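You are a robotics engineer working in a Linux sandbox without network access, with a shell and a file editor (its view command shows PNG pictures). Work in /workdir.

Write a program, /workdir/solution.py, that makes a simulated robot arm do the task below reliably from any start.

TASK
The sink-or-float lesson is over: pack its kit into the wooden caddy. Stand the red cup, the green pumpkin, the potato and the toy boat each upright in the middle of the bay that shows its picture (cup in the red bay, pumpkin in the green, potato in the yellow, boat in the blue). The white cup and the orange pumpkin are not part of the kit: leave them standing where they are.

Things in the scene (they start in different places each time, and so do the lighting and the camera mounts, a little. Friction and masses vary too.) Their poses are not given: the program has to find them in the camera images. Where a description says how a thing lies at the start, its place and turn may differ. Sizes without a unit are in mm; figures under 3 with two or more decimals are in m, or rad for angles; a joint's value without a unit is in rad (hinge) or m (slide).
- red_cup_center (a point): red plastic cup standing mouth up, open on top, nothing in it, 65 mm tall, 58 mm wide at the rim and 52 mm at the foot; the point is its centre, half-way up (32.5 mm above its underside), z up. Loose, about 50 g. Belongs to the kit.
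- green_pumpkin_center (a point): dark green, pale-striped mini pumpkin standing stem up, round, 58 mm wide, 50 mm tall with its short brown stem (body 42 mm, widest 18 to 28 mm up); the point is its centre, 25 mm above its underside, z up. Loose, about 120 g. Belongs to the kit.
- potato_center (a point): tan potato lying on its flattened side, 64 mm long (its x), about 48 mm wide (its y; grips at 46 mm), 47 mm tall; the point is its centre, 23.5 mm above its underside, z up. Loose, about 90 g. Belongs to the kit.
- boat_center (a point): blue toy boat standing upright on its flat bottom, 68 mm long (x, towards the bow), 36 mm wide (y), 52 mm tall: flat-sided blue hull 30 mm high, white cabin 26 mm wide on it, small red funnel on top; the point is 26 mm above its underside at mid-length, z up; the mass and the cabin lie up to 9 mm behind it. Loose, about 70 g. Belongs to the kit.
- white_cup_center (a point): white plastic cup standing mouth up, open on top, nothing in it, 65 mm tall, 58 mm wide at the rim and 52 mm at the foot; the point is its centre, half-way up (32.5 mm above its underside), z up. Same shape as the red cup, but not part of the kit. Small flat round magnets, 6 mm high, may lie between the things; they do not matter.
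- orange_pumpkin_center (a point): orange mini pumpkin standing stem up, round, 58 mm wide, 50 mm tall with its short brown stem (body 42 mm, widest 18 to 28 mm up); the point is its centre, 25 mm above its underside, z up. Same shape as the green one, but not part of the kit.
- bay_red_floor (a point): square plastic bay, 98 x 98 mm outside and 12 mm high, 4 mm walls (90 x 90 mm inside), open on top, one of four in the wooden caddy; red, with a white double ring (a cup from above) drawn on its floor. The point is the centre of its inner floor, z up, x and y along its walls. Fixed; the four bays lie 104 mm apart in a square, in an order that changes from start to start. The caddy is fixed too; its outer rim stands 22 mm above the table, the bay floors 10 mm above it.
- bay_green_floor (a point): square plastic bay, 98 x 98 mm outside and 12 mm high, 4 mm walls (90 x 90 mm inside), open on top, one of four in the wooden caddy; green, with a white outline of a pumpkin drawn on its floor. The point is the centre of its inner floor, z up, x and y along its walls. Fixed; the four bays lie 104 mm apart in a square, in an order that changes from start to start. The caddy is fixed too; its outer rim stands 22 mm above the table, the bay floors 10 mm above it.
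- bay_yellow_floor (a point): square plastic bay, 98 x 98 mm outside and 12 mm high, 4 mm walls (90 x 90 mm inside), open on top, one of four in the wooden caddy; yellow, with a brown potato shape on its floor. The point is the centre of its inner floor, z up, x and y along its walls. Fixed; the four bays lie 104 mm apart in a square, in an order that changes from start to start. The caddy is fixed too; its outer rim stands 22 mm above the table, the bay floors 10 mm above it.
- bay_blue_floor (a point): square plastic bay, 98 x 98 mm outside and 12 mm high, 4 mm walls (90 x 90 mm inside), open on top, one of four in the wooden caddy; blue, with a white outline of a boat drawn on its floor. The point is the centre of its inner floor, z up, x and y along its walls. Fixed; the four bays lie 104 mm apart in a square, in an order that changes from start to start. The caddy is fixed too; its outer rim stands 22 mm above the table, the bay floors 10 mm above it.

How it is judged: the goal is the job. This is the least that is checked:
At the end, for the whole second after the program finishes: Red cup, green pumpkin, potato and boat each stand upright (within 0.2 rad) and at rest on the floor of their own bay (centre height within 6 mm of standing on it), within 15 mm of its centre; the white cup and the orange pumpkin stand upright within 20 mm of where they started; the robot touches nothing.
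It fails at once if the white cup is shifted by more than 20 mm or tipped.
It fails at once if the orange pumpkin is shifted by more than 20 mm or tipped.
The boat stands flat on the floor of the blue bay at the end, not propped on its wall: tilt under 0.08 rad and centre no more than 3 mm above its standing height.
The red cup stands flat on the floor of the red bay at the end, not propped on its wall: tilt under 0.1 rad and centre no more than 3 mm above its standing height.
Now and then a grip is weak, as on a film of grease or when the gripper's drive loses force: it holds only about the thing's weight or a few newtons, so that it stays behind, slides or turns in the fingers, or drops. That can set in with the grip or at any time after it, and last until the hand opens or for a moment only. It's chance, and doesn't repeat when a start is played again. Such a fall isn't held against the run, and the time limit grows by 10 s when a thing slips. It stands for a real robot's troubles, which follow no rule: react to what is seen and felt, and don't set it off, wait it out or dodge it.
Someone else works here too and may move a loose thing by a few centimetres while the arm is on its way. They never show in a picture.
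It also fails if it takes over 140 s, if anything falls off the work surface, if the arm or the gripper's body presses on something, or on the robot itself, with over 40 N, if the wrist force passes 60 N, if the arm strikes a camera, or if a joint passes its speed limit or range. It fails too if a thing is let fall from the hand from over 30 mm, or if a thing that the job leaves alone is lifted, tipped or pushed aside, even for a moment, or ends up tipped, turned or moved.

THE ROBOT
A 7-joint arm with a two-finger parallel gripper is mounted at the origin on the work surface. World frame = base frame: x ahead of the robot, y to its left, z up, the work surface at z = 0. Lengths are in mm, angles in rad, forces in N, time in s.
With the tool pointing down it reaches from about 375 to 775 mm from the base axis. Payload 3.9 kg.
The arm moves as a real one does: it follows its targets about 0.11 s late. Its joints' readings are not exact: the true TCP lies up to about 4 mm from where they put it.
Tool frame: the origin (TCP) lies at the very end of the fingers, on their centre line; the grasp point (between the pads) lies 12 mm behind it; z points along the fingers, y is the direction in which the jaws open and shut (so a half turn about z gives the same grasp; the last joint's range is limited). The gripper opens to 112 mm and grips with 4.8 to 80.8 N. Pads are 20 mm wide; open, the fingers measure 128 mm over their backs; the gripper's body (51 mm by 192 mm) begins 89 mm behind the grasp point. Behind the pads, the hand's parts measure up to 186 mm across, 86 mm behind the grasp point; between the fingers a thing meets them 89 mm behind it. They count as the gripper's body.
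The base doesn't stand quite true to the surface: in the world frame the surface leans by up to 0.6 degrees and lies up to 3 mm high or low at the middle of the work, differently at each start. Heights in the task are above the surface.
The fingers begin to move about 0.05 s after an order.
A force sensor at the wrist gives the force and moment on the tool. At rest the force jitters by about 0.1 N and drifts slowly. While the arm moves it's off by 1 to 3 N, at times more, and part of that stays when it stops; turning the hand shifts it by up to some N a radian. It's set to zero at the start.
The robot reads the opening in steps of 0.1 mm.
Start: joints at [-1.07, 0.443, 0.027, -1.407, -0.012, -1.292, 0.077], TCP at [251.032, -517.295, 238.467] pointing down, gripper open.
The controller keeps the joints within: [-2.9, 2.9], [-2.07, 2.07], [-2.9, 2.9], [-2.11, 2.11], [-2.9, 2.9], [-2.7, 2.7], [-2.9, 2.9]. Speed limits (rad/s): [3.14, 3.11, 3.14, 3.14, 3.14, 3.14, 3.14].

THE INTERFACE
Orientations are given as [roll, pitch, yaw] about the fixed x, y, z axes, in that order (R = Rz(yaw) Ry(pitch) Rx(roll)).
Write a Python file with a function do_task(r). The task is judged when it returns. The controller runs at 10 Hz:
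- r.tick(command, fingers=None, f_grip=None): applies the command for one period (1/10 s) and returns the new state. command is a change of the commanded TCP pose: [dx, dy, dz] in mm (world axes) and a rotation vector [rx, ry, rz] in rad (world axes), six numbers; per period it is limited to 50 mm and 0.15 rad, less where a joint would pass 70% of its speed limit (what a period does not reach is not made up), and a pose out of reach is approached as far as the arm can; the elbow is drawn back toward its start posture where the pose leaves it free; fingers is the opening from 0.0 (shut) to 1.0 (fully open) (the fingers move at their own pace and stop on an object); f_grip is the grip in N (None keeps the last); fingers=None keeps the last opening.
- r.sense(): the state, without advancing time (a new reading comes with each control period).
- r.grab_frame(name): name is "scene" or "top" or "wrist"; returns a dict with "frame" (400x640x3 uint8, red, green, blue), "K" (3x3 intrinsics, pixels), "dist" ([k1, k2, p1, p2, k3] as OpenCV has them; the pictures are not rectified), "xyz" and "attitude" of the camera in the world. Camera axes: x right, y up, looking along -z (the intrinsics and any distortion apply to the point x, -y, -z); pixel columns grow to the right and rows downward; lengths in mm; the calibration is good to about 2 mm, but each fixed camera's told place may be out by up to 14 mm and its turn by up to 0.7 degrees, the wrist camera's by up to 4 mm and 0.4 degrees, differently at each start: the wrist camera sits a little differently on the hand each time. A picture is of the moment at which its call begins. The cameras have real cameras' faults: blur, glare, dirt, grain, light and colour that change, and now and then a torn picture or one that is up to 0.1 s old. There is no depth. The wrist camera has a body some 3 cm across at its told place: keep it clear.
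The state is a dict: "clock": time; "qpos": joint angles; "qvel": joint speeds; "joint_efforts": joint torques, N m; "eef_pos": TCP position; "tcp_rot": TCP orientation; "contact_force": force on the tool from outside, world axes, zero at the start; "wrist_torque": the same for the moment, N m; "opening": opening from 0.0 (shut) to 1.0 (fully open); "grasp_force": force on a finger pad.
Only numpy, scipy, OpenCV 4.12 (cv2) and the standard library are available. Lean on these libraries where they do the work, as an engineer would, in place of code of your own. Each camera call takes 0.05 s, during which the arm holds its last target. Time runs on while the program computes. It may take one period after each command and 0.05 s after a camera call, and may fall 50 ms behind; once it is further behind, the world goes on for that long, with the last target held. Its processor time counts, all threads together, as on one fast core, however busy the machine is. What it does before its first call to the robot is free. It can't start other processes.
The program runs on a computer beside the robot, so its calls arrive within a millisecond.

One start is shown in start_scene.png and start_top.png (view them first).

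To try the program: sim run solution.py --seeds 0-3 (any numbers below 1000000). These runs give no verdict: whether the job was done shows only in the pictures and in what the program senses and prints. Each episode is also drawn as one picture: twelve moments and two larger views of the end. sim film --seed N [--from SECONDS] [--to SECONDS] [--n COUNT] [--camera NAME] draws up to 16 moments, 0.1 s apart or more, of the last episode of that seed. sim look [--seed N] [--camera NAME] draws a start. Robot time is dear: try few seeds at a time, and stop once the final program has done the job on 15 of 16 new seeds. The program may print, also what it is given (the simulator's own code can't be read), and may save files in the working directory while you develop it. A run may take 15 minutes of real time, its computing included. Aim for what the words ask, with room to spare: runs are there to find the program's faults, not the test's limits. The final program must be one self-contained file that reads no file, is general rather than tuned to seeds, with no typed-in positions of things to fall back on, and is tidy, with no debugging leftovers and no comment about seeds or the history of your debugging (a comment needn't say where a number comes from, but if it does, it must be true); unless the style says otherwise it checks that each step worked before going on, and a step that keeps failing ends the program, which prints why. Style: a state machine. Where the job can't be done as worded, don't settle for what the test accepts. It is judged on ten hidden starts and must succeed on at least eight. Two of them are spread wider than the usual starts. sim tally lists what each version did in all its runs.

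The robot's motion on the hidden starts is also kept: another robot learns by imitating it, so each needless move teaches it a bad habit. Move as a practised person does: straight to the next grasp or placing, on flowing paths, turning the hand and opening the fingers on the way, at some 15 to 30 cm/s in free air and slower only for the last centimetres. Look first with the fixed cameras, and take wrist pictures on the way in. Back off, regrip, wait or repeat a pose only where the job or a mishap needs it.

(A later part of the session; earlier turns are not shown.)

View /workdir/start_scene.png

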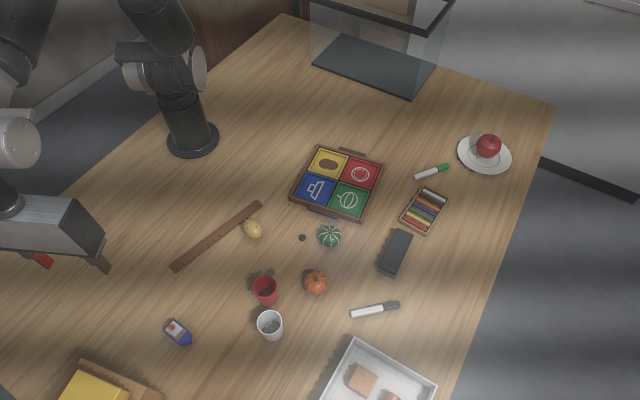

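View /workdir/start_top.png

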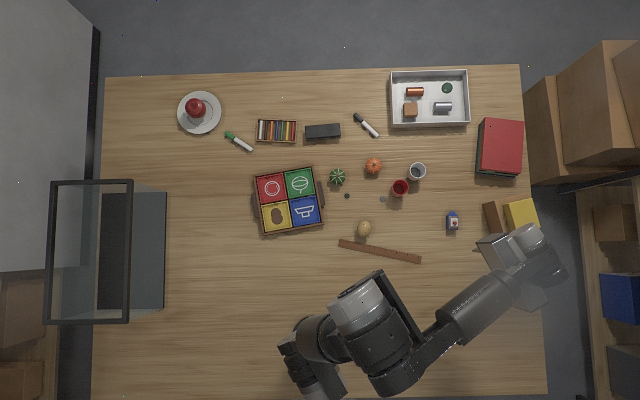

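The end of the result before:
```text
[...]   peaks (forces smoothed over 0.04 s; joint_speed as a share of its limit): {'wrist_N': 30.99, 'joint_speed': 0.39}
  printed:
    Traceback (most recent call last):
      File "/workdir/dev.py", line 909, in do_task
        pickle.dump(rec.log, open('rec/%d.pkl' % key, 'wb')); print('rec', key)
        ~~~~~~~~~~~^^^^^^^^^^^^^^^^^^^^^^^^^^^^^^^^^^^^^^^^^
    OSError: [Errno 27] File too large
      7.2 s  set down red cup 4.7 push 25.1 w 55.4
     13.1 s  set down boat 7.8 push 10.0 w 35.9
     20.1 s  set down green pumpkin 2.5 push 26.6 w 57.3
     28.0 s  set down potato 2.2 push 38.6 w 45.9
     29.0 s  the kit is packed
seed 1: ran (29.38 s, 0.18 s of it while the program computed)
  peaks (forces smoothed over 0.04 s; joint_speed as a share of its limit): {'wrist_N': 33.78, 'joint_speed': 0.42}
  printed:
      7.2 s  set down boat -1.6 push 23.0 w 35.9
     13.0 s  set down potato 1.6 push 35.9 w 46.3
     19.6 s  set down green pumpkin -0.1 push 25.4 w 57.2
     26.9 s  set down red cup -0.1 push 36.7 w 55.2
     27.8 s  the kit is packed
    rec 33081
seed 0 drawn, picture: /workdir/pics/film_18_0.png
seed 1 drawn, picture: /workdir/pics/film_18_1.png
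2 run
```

View /workdir/pics/film_18_0.png

```bash
cd /workdir; ls -la rec; cat > show.py <<'E'
import pickle,sys,numpy as np,cv2
np.set_printoptions(precision=1,suppress=True,linewidth=200)
def load(k):
    log=pickle.load(open('rec/%s.pkl'%k,'rb'))
    for l in log:
        if l[0]!='tick' and l[3]['frame'].ndim<3: l[3]['frame']=cv2.imdecode(l[3]['frame'],1)[...,::-1].copy()
    return log
if __name__=='__main__':
  log=load(sys.argv[1]); a,b=float(sys.argv[2]),float(sys.argv[3]); pic=''
  for l in log:
    s,c=l[1],l[2]
    if l[0]!='tick': pic='*'; continue
    if a<=s['clock']<=b:
        t=c['things'].get(c['thing'])
        print('%.2f%1s %-9s'%(s['clock'],pic,c['state']),c['pos'],'d',l[3][:3],'%.2f'%np.linalg.norm(l[3][3:]),'z %.1f yaw %.2f op %.1f g %.0f Fz %.1f'%(s['eef_pos'][2],s['tcp_rot'][2],s['opening']*112,s['grasp_force'],s['contact_force'][2]),t[0],'%.2f'%t[1],t[3],c['caddy'][0],c['caddy'][3])
    pic=''
E
python3 show.py 33081 0 14
```

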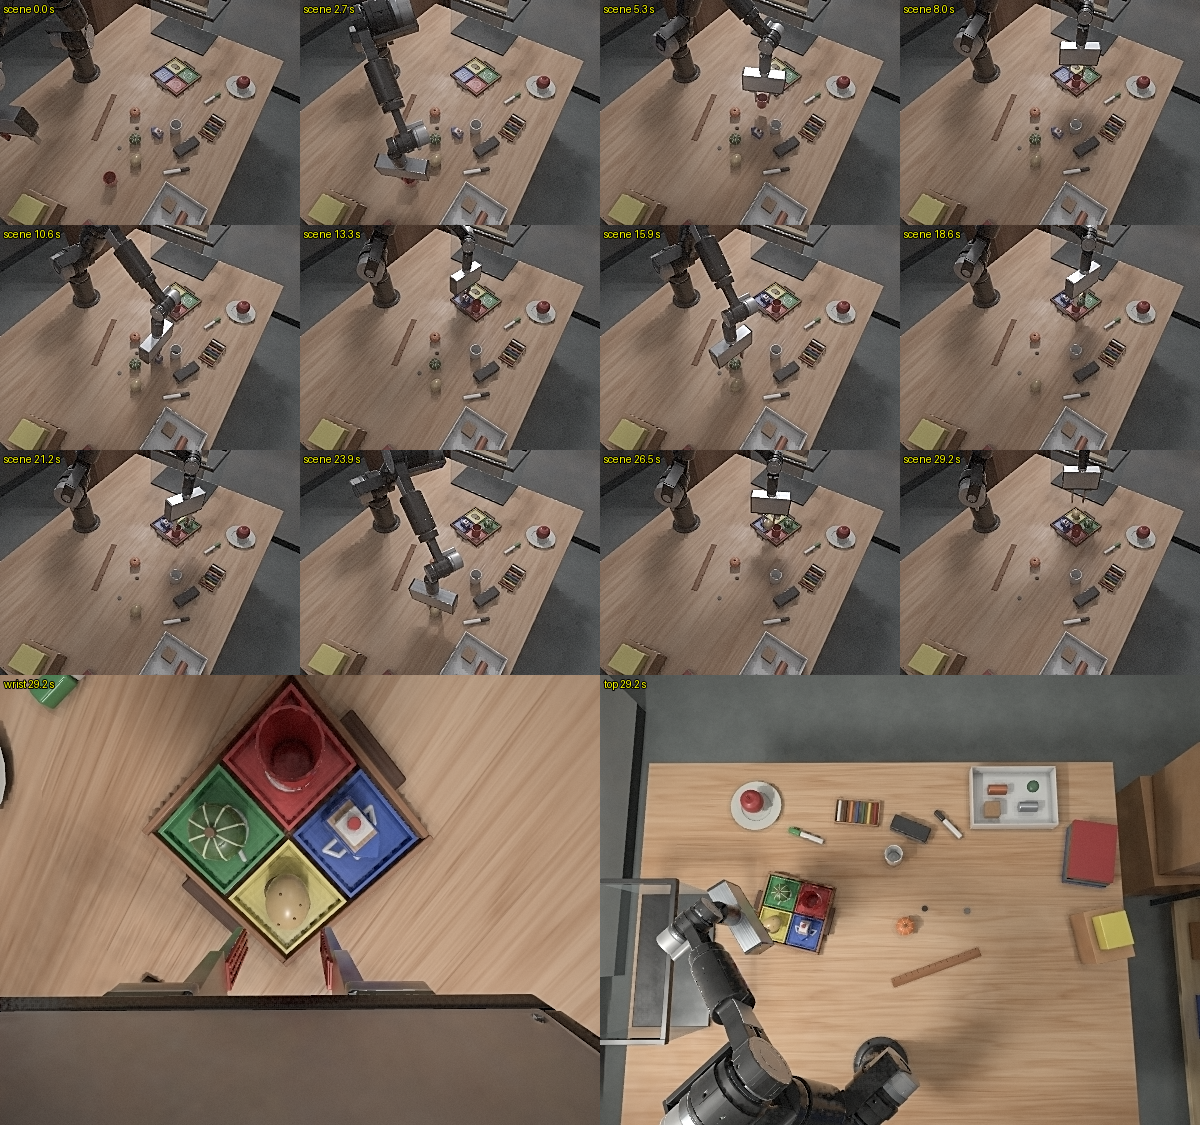

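```text
total 130456
drwxr-xr-x 2 agent agent     4096 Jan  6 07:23 .
drwxr-xr-x 6 agent agent     4096 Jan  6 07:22 ..
-rw-r--r-- 1 agent agent 66466238 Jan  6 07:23 33081.pkl
-rw-r--r-- 1 agent agent 67108864 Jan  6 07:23 34682.pkl
0.44* approach  [ 255.  -509.7  227.8] d [  4.1   7.2 -10. ] 0.02 z 236.8 yaw -1.12 op 109.2 g 0 Fz 1.1 [ 346.5 -361. ] -0.68 0 [498.5 300.8] 0
0.59* approach  [ 263.2 -495.3  210.8] d [  8.2  14.4 -17. ] 0.04 z 225.4 yaw -1.10 op 92.4 g 0 Fz 1.2 [ 346.5 -361. ] -0.68 0 [498.5 300.8] 0
0.74* approach  [ 275.5 -473.8  194.5] d [ 12.3  21.6 -16.3] 0.06 z 208.7 yaw -1.06 op 73.8 g 0 Fz -0.2 [ 346.5 -361. ] -0.68 0 [498.5 300.8] 0
0.89* approach  [ 289.2 -449.8  178.3] d [ 13.7  24.  -16.2] 0.07 z 192.5 yaw -1.00 op 62.7 g 0 Fz 1.1 [ 346.5 -361. ] -0.68 0 [498.5 300.8] 0
1.04* approach  [ 302.8 -425.8  161.8] d [ 13.7  24.  -16.5] 0.07 z 176.5 yaw -0.93 op 62.0 g 0 Fz 2.4 [ 346.5 -361. ] -0.68 0 [498.5 300.8] 0
1.19* approach  [ 322.9 -408.   144.3] d [ 20.1  17.7 -17.5] 0.06 z 160.5 yaw -0.87 op 62.0 g 0 Fz -0.9 [ 357.6 -374.8] 2.44 1 [507.5 288.3] 0
1.34* approach  [ 339.2 -395.6  125.1] d [ 16.3  12.4 -19.2] 0.06 z 146.9 yaw -0.80 op 62.0 g 0 Fz 2.2 [ 356.2 -375.3] 2.47 2 [507.5 288.3] 0
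1.49* approach  [ 350.1 -386.8  105.9] d [ 11.    8.8 -19.2] 0.05 z 126.7 yaw -0.75 op 62.0 g 0 Fz 1.3 [ 354.4 -375.8] 2.48 3 [506.6 287. ] 0
1.59  approach  [ 357.  -381.3   86.7] d [  6.8   5.5 -19.2] 0.03 z 109.8 yaw -0.71 op 62.0 g 0 Fz -0.5 [ 354.4 -375.8] 2.48 3 [506.6 287. ] 0
1.74* approach  [ 358.4 -379.8   67.5] d [  1.4   1.5 -19.2] 0.00 z 86.8 yaw -0.67 op 62.0 g 0 Fz 0.3 [ 352.7 -376.8] 2.46 4 [506.6 287. ] 0
1.84  approach  [ 357.3 -380.5   48.3] d [ -1.   -0.8 -19.2] 0.01 z 70.5 yaw -0.67 op 62.0 g 0 Fz 2.0 [ 352.7 -376.8] 2.46 4 [506.6 287. ] 0
1.99* approach  [ 356.1 -380.5   30.7] d [ -1.3   0.  -17.6] 0.02 z 47.8 yaw -0.68 op 62.0 g 0 Fz 0.7 [ 351.5 -376.7] 2.45 5 [506.6 287. ] 0
2.09  approach  [ 356.1 -380.5   18. ] d [ -0.    0.  -12.6] 0.00 z 33.8 yaw -0.69 op 62.0 g 0 Fz -0.4 [ 351.5 -376.7] 2.45 5 [506.6 287. ] 0
2.19  approach  [ 356.1 -380.5   12. ] d [-0.  0. -6.] 0.00 z 20.9 yaw -0.69 op 62.0 g 0 Fz -1.2 [ 351.5 -376.7] 2.45 5 [506.6 287. ] 0
2.29  grip      [ 356.1 -380.5   12. ] d [0 0 0] 0.00 z 13.9 yaw -0.69 op 59.3 g 0 Fz -0.4 [ 351.5 -376.7] 2.45 5 [506.6 287. ] 0
2.39  grip      [ 356.1 -380.5   12. ] d [0 0 0] 0.00 z 12.7 yaw -0.69 op 48.5 g 0 Fz 0.0 [ 351.5 -376.7] 2.45 5 [506.6 287. ] 0
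2.49  grip      [ 356.1 -380.5   12. ] d [0 0 0] 0.00 z 12.8 yaw -0.69 op 36.1 g 0 Fz -0.1 [ 351.5 -376.7] 2.45 5 [506.6 287. ] 0
2.59  grip      [ 356.1 -380.5   12. ] d [0 0 0] 0.00 z 12.9 yaw -0.69 op 35.9 g 20 Fz -0.6 [ 351.5 -376.7] 2.45 5 [506.6 287. ] 0
2.69  carry     [ 356.1 -380.5   22. ] d [ 0.  0. 10.] 0.00 z 12.9 yaw -0.69 op 35.9 g 20 Fz -1.3 [ 351.5 -376.7] 2.45 5 [506.6 287. ] 0
2.84* carry     [ 356.1 -380.5   42. ] d [ 0.  0. 20.] 0.00 z 20.5 yaw -0.69 op 35.9 g 20 Fz -2.9 [ 351.5 -376.7] 2.45 5 [506.6 287. ] 0
2.94  carry     [ 358.4 -371.9   62.7] d [ 2.3  8.6 20.7] 0.01 z 38.0 yaw -0.70 op 35.9 g 20 Fz -0.8 [ 351.5 -376.7] 2.45 5 [506.6 287. ] 0
3.09* carry     [ 362.9 -354.7   77.4] d [ 4.5 17.2 14.7] 0.02 z 63.2 yaw -0.71 op 35.9 g 20 Fz -2.5 [ 351.5 -376.7] 2.45 5 [506.6 287. ] 0
3.19  carry     [ 369.7 -328.9   86.1] d [ 6.8 25.8  8.7] 0.02 z 76.7 yaw -0.72 op 35.9 g 20 Fz -1.3 [ 351.5 -376.7] 2.45 5 [506.6 287. ] 0
3.34* carry     [ 377.2 -300.3   88. ] d [ 7.6 28.7  1.9] 0.03 z 87.9 yaw -0.74 op 35.9 g 20 Fz -0.9 [ 351.5 -376.7] 2.45 5 [506.6 287. ] 0
3.44  carry     [ 384.8 -271.6   88. ] d [ 7.6 28.7 -0. ] 0.03 z 88.8 yaw -0.77 op 35.9 g 20 Fz 0.8 [ 351.5 -376.7] 2.45 5 [506.6 287. ] 0
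3.59* carry     [ 392.3 -242.9   88. ] d [ 7.6 28.7 -0. ] 0.03 z 89.4 yaw -0.79 op 35.9 g 20 Fz -2.0 [ 351.5 -376.7] 2.45 5 [506.6 287. ] 0
3.69  carry     [ 399.9 -214.3   88. ] d [ 7.6 28.7 -0. ] 0.03 z 89.1 yaw -0.82 op 35.9 g 20 Fz -2.0 [ 351.5 -376.7] 2.45 5 [506.6 287. ] 0
3.84* carry     [ 407.4 -185.6   88. ] d [ 7.6 28.7 -0. ] 0.03 z 89.3 yaw -0.85 op 35.9 g 20 Fz -1.2 [ 351.5 -376.7] 2.45 5 [506.6 287. ] 0
3.94  carry     [ 415.  -156.9   88. ] d [ 7.6 28.7 -0. ] 0.03 z 89.2 yaw -0.87 op 35.9 g 20 Fz -3.4 [ 351.5 -376.7] 2.45 5 [506.6 287. ] 0
4.09* carry     [ 422.5 -128.3   88. ] d [ 7.6 28.7 -0. ] 0.03 z 89.3 yaw -0.90 op 35.9 g 20 Fz -1.2 [ 351.5 -376.7] 2.45 5 [506.6 287. ] 0
4.19  carry     [430.1 -99.6  88. ] d [ 7.6 28.7 -0. ] 0.03 z 89.3 yaw -0.92 op 35.9 g 20 Fz -1.1 [ 351.5 -376.7] 2.45 5 [506.6 287. ] 0
4.34* carry     [437.6 -70.9  88. ] d [ 7.6 28.7 -0. ] 0.03 z 89.3 yaw -0.95 op 35.9 g 20 Fz -0.1 [ 351.5 -376.7] 2.45 5 [506.6 287. ] 0
4.44  carry     [445.2 -42.3  88. ] d [ 7.6 28.7 -0. ] 0.03 z 89.4 yaw -0.98 op 35.9 g 20 Fz -0.7 [ 351.5 -376.7] 2.45 5 [506.6 287. ] 0
4.59* carry     [452.7 -13.6  88. ] d [ 7.6 28.7 -0. ] 0.03 z 91.5 yaw -1.01 op 35.9 g 20 Fz 0.1 [ 351.5 -376.7] 2.45 5 [506.6 287. ] 0
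4.69  carry     [460.3  15.1  88. ] d [ 7.6 28.7 -0. ] 0.03 z 92.0 yaw -1.03 op 35.9 g 20 Fz -1.7 [ 351.5 -376.7] 2.45 5 [506.6 287. ] 0
4.84* carry     [467.8  43.7  88. ] d [ 7.6 28.7 -0. ] 0.03 z 91.8 yaw -1.06 op 35.9 g 20 Fz -0.9 [ 351.5 -376.7] 2.45 5 [506.6 287. ] 0
4.94  carry     [475.4  72.4  84.9] d [ 7.6 28.7 -3.2] 0.03 z 91.7 yaw -1.09 op 35.9 g 20 Fz -0.1 [ 351.5 -376.7] 2.45 5 [506.6 287. ] 0
5.09* carry     [482.9 101.1  81.7] d [ 7.6 28.7 -3.1] 0.03 z 88.4 yaw -1.11 op 35.9 g 20 Fz -0.5 [ 351.5 -376.7] 2.45 5 [506.6 287. ] 0
5.19  carry     [490.5 129.7  78.6] d [ 7.6 28.7 -3.1] 0.03 z 86.2 yaw -1.14 op 35.9 g 20 Fz 0.4 [ 351.5 -376.7] 2.45 5 [506.6 287. ] 0
5.34* carry     [499.  158.1  75.4] d [ 8.5 28.4 -3.2] 0.03 z 82.1 yaw -1.16 op 35.9 g 20 Fz -1.1 [ 351.5 -376.7] 2.45 5 [510.  276.3] 1
5.44  carry     [507.5 186.5  72.2] d [ 8.5 28.4 -3.2] 0.03 z 80.3 yaw -1.19 op 35.9 g 20 Fz -1.2 [ 351.5 -376.7] 2.45 5 [510.  276.3] 1
5.59* carry     [515.8 214.9  68.3] d [ 8.3 28.4 -3.9] 0.03 z 75.8 yaw -1.22 op 35.9 g 20 Fz -1.4 [ 351.5 -376.7] 2.45 5 [509.2 276.7] 2
5.69  carry     [524.1 243.3  64.4] d [ 8.3 28.4 -3.9] 0.03 z 73.5 yaw -1.24 op 35.9 g 20 Fz -1.5 [ 351.5 -376.7] 2.45 5 [509.2 276.7] 2
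5.84* carry     [532.  271.8  60.5] d [ 7.9 28.5 -4. ] 0.03 z 68.2 yaw -1.27 op 35.9 g 20 Fz -1.1 [ 351.5 -376.7] 2.45 5 [508.4 277.5] 3
5.94  carry     [538.8 296.2  57. ] d [ 6.8 24.4 -3.4] 0.02 z 66.0 yaw -1.29 op 35.9 g 20 Fz -1.2 [ 351.5 -376.7] 2.45 5 [508.4 277.5] 3
6.09* carry     [544.1 314.8  54.9] d [ 5.3 18.6 -2.1] 0.02 z 61.0 yaw -1.31 op 35.9 g 20 Fz -1.1 [ 351.5 -376.7] 2.45 5 [508.9 278.1] 4
6.19  carry     [547.7 327.4  50.1] d [ 3.6 12.6 -4.8] 0.01 z 59.6 yaw -1.33 op 35.9 g 20 Fz -0.3 [ 351.5 -376.7] 2.45 5 [508.9 278.1] 4
6.34* carry     [550.2 334.3  47.1] d [ 2.5  7.  -3.1] 0.01 z 53.4 yaw -1.34 op 35.9 g 20 Fz -1.5 [ 351.5 -376.7] 2.45 5 [509.6 278.8] 5
6.44  carry     [550.4 335.   36. ] d [  0.2   0.6 -11. ] 0.00 z 48.8 yaw -1.34 op 35.9 g 20 Fz 0.2 [ 351.5 -376.7] 2.45 5 [509.6 278.8] 5
6.59* carry     [550.8 335.4  31. ] d [ 0.4  0.4 -5. ] 0.00 z 37.2 yaw -1.34 op 35.9 g 20 Fz -1.3 [ 351.5 -376.7] 2.45 5 [509.9 279.2] 6
6.69  set_down  [550.8 335.4  28.5] d [ 0.   0.  -2.5] 0.00 z 33.2 yaw -1.34 op 35.9 g 20 Fz -0.6 [ 351.5 -376.7] 2.45 5 [509.9 279.2] 6
6.79  set_down  [550.8 335.4  26. ] d [ 0.   0.  -2.5] 0.00 z 30.5 yaw -1.34 op 35.9 g 20 Fz -1.0 [ 351.5 -376.7] 2.45 5 [509.9 279.2] 6
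6.89  set_down  [550.8 335.4  23.5] d [ 0.   0.  -2.5] 0.00 z 27.7 yaw -1.34 op 35.9 g 20 Fz -1.0 [ 351.5 -376.7] 2.45 5 [509.9 279.2] 6
6.99  set_down  [550.8 335.4  21. ] d [ 0.   0.  -2.5] 0.00 z 24.8 yaw -1.34 op 35.9 g 20 Fz -0.9 [ 351.5 -376.7] 2.45 5 [509.9 279.2] 6
7.09  set_down  [550.8 335.4  18.5] d [ 0.   0.  -2.5] 0.00 z 22.0 yaw -1.34 op 35.9 g 20 Fz -0.9 [ 351.5 -376.7] 2.45 5 [509.9 279.2] 6
7.19  set_down  [550.8 335.4  16. ] d [ 0.   0.  -2.5] 0.00 z 20.5 yaw -1.34 op 35.9 g 20 Fz 22.1 [ 351.5 -376.7] 2.45 5 [509.9 279.2] 6
7.29  release   [550.8 335.4  20.5] d [0.  0.  4.4] 0.00 z 19.7 yaw -1.34 op 38.6 g 0 Fz 0.7 [ 351.5 -376.7] 2.45 5 [509.9 279.2] 6
7.39  release   [550.8 335.4  20.5] d [0 0 0] 0.00 z 19.6 yaw -1.34 op 44.8 g 0 Fz 0.3 [ 351.5 -376.7] 2.45 5 [509.9 279.2] 6
7.54* approach  [550.8 335.4  30.5] d [ 0.  0. 10.] 0.00 z 19.5 yaw -1.34 op 45.8 g 0 Fz -0.4 [627.5  43.5] 0.01 0 [509.9 279.2] 6
7.64  approach  [550.8 335.4  50.5] d [ 0.  0. 20.] 0.00 z 25.4 yaw -1.34 op 45.9 g 0 Fz -2.0 [627.5  43.5] 0.01 0 [509.9 279.2] 6
7.74  approach  [552.6 328.6  74.5] d [ 1.8 -6.8 24. ] 0.03 z 45.1 yaw -1.33 op 45.9 g 0 Fz 1.1 [627.5  43.5] 0.01 0 [509.9 279.2] 6
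7.84  approach  [556.1 315.   95.8] d [  3.6 -13.6  21.3] 0.06 z 69.2 yaw -1.30 op 45.9 g 0 Fz 1.1 [627.5  43.5] 0.01 0 [509.9 279.2] 6
7.94  approach  [561.5 294.7 111.1] d [  5.3 -20.3  15.3] 0.09 z 90.9 yaw -1.23 op 48.6 g 0 Fz 1.6 [627.5  43.5] 0.01 0 [509.9 279.2] 6
8.04  approach  [567.4 272.1 120.4] d [  5.9 -22.6   9.3] 0.10 z 108.7 yaw -1.14 op 59.4 g 0 Fz 0.1 [627.5  43.5] 0.01 0 [509.9 279.2] 6
8.14  approach  [573.3 249.6 123. ] d [  5.9 -22.6   2.6] 0.10 z 118.9 yaw -1.04 op 70.3 g 0 Fz 1.5 [627.5  43.5] 0.01 0 [509.9 279.2] 6
8.24  approach  [579.3 227.  123. ] d [  5.9 -22.6  -0. ] 0.10 z 122.2 yaw -0.94 op 72.7 g 0 Fz -0.4 [627.5  43.5] 0.01 0 [509.9 279.2] 6
8.39* approach  [585.1 204.2 123. ] d [  5.8 -22.8  -0. ] 0.10 z 122.3 yaw -0.82 op 73.0 g 0 Fz 0.6 [626.9  40.1] 0.01 0 [509.9 279.2] 6
8.54* approach  [591.1 180.1 123. ] d [  6.  -24.1  -0. ] 0.09 z 122.0 yaw -0.72 op 73.0 g 0 Fz -0.8 [626.6  36.5] -0.09 1 [509.9 279.2] 6
8.69* approach  [597.1 155.8 123. ] d [  6.  -24.3  -0. ] 0.09 z 122.0 yaw -0.63 op 73.0 g 0 Fz -0.9 [626.5  36.7] -0.10 2 [509.9 279.2] 6
8.84* approach  [603.1 131.4 123. ] d [  6.  -24.4  -0. ] 0.09 z 122.0 yaw -0.53 op 73.0 g 0 Fz 0.3 [626.4  36.6] -0.11 3 [509.9 279.2] 6
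8.94  approach  [609.1 106.9 117.3] d [  6.  -24.4  -5.7] 0.09 z 121.5 yaw -0.45 op 73.0 g 0 Fz -1.2 [626.4  36.6] -0.11 3 [509.9 279.2] 6
9.09* approach  [615.1  82.5 103.7] d [  6.  -24.5 -13.6] 0.09 z 119.2 yaw -0.35 op 73.0 g 0 Fz 0.7 [626.3  36.6] -0.11 4 [509.9 279.2] 6
9.19  approach  [619.8  63.2  86.7] d [  4.7 -19.3 -17. ] 0.07 z 109.3 yaw -0.28 op 73.0 g 0 Fz 1.8 [626.3  36.6] -0.11 4 [509.9 279.2] 6
9.34* approach  [623.3  48.4  74.6] d [  3.5 -14.8 -12.1] 0.04 z 90.0 yaw -0.21 op 73.0 g 0 Fz 0.1 [626.2  36.4] -0.14 5 [509.9 279.2] 6
9.44  approach  [625.5  39.3  65.4] d [ 2.2 -9.1 -9.2] 0.02 z 80.3 yaw -0.17 op 73.0 g 0 Fz 0.8 [626.2  36.4] -0.14 5 [509.9 279.2] 6
9.59* approach  [626.1  35.   46.3] d [  0.6  -4.3 -19.2] 0.02 z 67.0 yaw -0.15 op 73.0 g 0 Fz 2.1 [625.7  36.2] -0.18 6 [509.9 279.2] 6
9.69  approach  [625.7  36.2  29.4] d [ -0.4   1.2 -16.9] 0.01 z 50.9 yaw -0.16 op 73.0 g 0 Fz 0.8 [625.7  36.2] -0.18 6 [509.9 279.2] 6
9.84* approach  [626.2  36.1  17.6] d [  0.5  -0.1 -11.7] 0.02 z 29.5 yaw -0.18 op 73.0 g 0 Fz 0.6 [626.2  36.1] -0.16 7 [509.9 279.2] 6
9.94  approach  [626.2  36.1  13. ] d [ 0.  -0.  -4.6] 0.00 z 20.3 yaw -0.17 op 73.0 g 0 Fz -0.7 [626.2  36.1] -0.16 7 [509.9 279.2] 6
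10.04  grip      [626.2  36.1  13. ] d [0 0 0] 0.00 z 14.5 yaw -0.16 op 70.3 g 0 Fz -0.5 [626.2  36.1] -0.16 7 [509.9 279.2] 6
10.14  grip      [626.2  36.1  13. ] d [0 0 0] 0.00 z 13.4 yaw -0.16 op 59.4 g 0 Fz 0.2 [626.2  36.1] -0.16 7 [509.9 279.2] 6
10.24  grip      [626.2  36.1  13. ] d [0 0 0] 0.00 z 13.4 yaw -0.16 op 47.1 g 0 Fz 0.4 [626.2  36.1] -0.16 7 [509.9 279.2] 6
10.34  grip      [626.2  36.1  13. ] d [0 0 0] 0.00 z 13.4 yaw -0.16 op 46.3 g 20 Fz 2.7 [626.2  36.1] -0.16 7 [509.9 279.2] 6
10.44  carry     [626.2  36.1  23. ] d [ 0.  0. 10.] 0.00 z 13.7 yaw -0.16 op 46.3 g 20 Fz -0.8 [626.2  36.1] -0.16 7 [509.9 279.2] 6
10.54  carry     [626.2  36.1  40.7] d [ 0.   0.  17.7] 0.00 z 18.6 yaw -0.16 op 46.3 g 20 Fz -3.8 [626.2  36.1] -0.16 7 [509.9 279.2] 6
10.69* carry     [621.4  43.7  52.4] d [-4.8  7.6 11.7] 0.00 z 39.6 yaw -0.16 op 46.3 g 20 Fz -0.9 [626.2  36.1] -0.16 7 [509.9 279.2] 6
10.79  carry     [611.8  58.9  58. ] d [-9.6 15.2  5.6] 0.00 z 51.9 yaw -0.16 op 46.3 g 20 Fz -0.2 [626.2  36.1] -0.16 7 [509.9 279.2] 6
10.94* carry     [597.3  81.7  58. ] d [-14.5  22.8  -0. ] 0.00 z 60.3 yaw -0.16 op 46.3 g 20 Fz 0.9 [626.2  36.1] -0.16 7 [510.1 277.6] 7
11.04  carry     [581.2 107.1  58. ] d [-16.1  25.3  -0. ] 0.00 z 59.3 yaw -0.17 op 46.3 g 20 Fz -0.0 [626.2  36.1] -0.16 7 [510.1 277.6] 7
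11.19* carry     [565.1 132.3  58. ] d [-16.2  25.3  -0. ] 0.00 z 59.7 yaw -0.16 op 46.3 g 20 Fz -0.1 [626.2  36.1] -0.16 7 [509.7 277. ] 8
11.29  carry     [548.9 157.6  58. ] d [-16.2  25.3  -0. ] 0.00 z 59.3 yaw -0.16 op 46.3 g 20 Fz -0.9 [626.2  36.1] -0.16 7 [509.7 277. ] 8
11.44* carry     [532.7 182.8  58. ] d [-16.2  25.2  -0. ] 0.00 z 59.7 yaw -0.16 op 46.3 g 20 Fz -1.4 [626.2  36.1] -0.16 7 [508.9 276.9] 9
11.54  carry     [516.5 208.1  58. ] d [-16.2  25.2  -0. ] 0.00 z 59.4 yaw -0.16 op 46.3 g 20 Fz -0.6 [626.2  36.1] -0.16 7 [508.9 276.9] 9
11.69* carry     [500.  233.2  58. ] d [-16.5  25.1  -0. ] 0.00 z 59.7 yaw -0.16 op 46.3 g 20 Fz -1.7 [626.2  36.1] -0.16 7 [507.8 276.6] 10
11.79  carry     [483.6 258.2  58. ] d [-16.5  25.1  -0. ] 0.00 z 59.5 yaw -0.16 op 46.3 g 20 Fz -1.0 [626.2  36.1] -0.16 7 [507.8 276.6] 10
11.94* carry     [468.9 280.5  58. ] d [-14.6  22.3  -0. ] 0.00 z 59.7 yaw -0.16 op 46.3 g 20 Fz -0.6 [626.2  36.1] -0.16 7 [507.5 277.1] 11
12.04  carry     [457.8 297.5  56.7] d [-11.2  17.   -1.3] 0.00 z 59.4 yaw -0.16 op 46.3 g 20 Fz -1.0 [626.2  36.1] -0.16 7 [507.5 277.1] 11
12.19* carry     [449.9 309.3  51.8] d [-7.9 11.9 -4.9] 0.00 z 58.5 yaw -0.16 op 46.3 g 20 Fz -0.4 [626.2  36.1] -0.16 7 [507.  277.5] 12
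12.29  carry     [445.5 316.   48.3] d [-4.4  6.6 -3.6] 0.00 z 57.2 yaw -0.16 op 46.3 g 20 Fz -0.1 [626.2  36.1] -0.16 7 [507.  277.5] 12
12.44* carry     [444.5 317.3  37.2] d [ -1.    1.3 -11.1] 0.00 z 50.3 yaw -0.16 op 46.3 g 20 Fz 0.4 [626.2  36.1] -0.16 7 [506.6 277.9] 13
12.54  carry     [444.5 317.3  32.2] d [-0.  0. -5.] 0.00 z 40.7 yaw -0.16 op 46.3 g 20 Fz -0.8 [626.2  36.1] -0.16 7 [506.6 277.9] 13
12.64  set_down  [444.5 317.3  29.7] d [ 0.   0.  -2.5] 0.00 z 33.2 yaw -0.17 op 46.3 g 20 Fz -1.3 [626.2  36.1] -0.16 7 [506.6 277.9] 13
12.74  set_down  [444.5 317.3  27.2] d [ 0.   0.  -2.5] 0.00 z 29.9 yaw -0.17 op 46.3 g 20 Fz -0.6 [626.2  36.1] -0.16 7 [506.6 277.9] 13
12.84  set_down  [444.5 317.3  24.7] d [ 0.   0.  -2.5] 0.00 z 27.8 yaw -0.17 op 46.3 g 20 Fz -0.7 [626.2  36.1] -0.16 7 [506.6 277.9] 13
12.94  set_down  [444.5 317.3  22.2] d [ 0.   0.  -2.5] 0.00 z 25.4 yaw -0.16 op 46.3 g 20 Fz -0.7 [626.2  36.1] -0.16 7 [506.6 277.9] 13
13.04  set_down  [444.5 317.3  19.7] d [ 0.   0.  -2.5] 0.00 z 24.6 yaw -0.16 op 46.3 g 20 Fz 35.3 [626.2  36.1] -0.16 7 [506.6 277.9] 13
13.14  release   [444.5 317.3  24.6] d [0. 0. 5.] 0.00 z 23.5 yaw -0.16 op 48.9 g 0 Fz 1.5 [626.2  36.1] -0.16 7 [506.6 277.9] 13
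13.24  release   [444.5 317.3  24.6] d [0 0 0] 0.00 z 23.4 yaw -0.16 op 55.3 g 0 Fz 0.7 [626.2  36.1] -0.16 7 [506.6 277.9] 13
13.39* approach  [444.5 317.3  34.6] d [ 0.  0. 10.] 0.00 z 23.5 yaw -0.16 op 56.2 g 0 Fz -1.4 [ 610.5 -164.6] -0.44 1 [506.6 277.9] 13
13.49  approach  [444.5 317.3  54.6] d [ 0.  0. 20.] 0.00 z 31.0 yaw -0.16 op 56.4 g 0 Fz -1.7 [ 610.5 -164.6] -0.44 1 [506.6 277.9] 13
13.59  approach  [446.9 310.3  78.6] d [ 2.4 -7.  24. ] 0.00 z 50.4 yaw -0.16 op 56.4 g 0 Fz -1.2 [ 610.5 -164.6] -0.44 1 [506.6 277.9] 13
13.69  approach  [452.2 294.9  99.7] d [  5.3 -15.5  21. ] 0.00 z 74.0 yaw -0.15 op 56.4 g 0 Fz -0.6 [ 610.5 -164.6] -0.44 1 [506.6 277.9] 13
13.79  approach  [460.5 270.9 114.7] d [  8.3 -24.   15. ] 0.00 z 95.3 yaw -0.15 op 59.0 g 0 Fz 0.8 [ 610.5 -164.6] -0.44 1 [506.6 277.9] 13
13.89  approach  [470.3 242.5 123.7] d [  9.8 -28.4   9. ] 0.00 z 111.0 yaw -0.15 op 69.9 g 0 Fz 0.3 [ 610.5 -164.6] -0.44 1 [506.6 277.9] 13
13.99  approach  [480.  214.1 126. ] d [  9.8 -28.4   2.3] 0.00 z 121.1 yaw -0.15 op 81.0 g 0 Fz 0.9 [ 610.5 -164.6] -0.44 1 [506.6 277.9] 13
```

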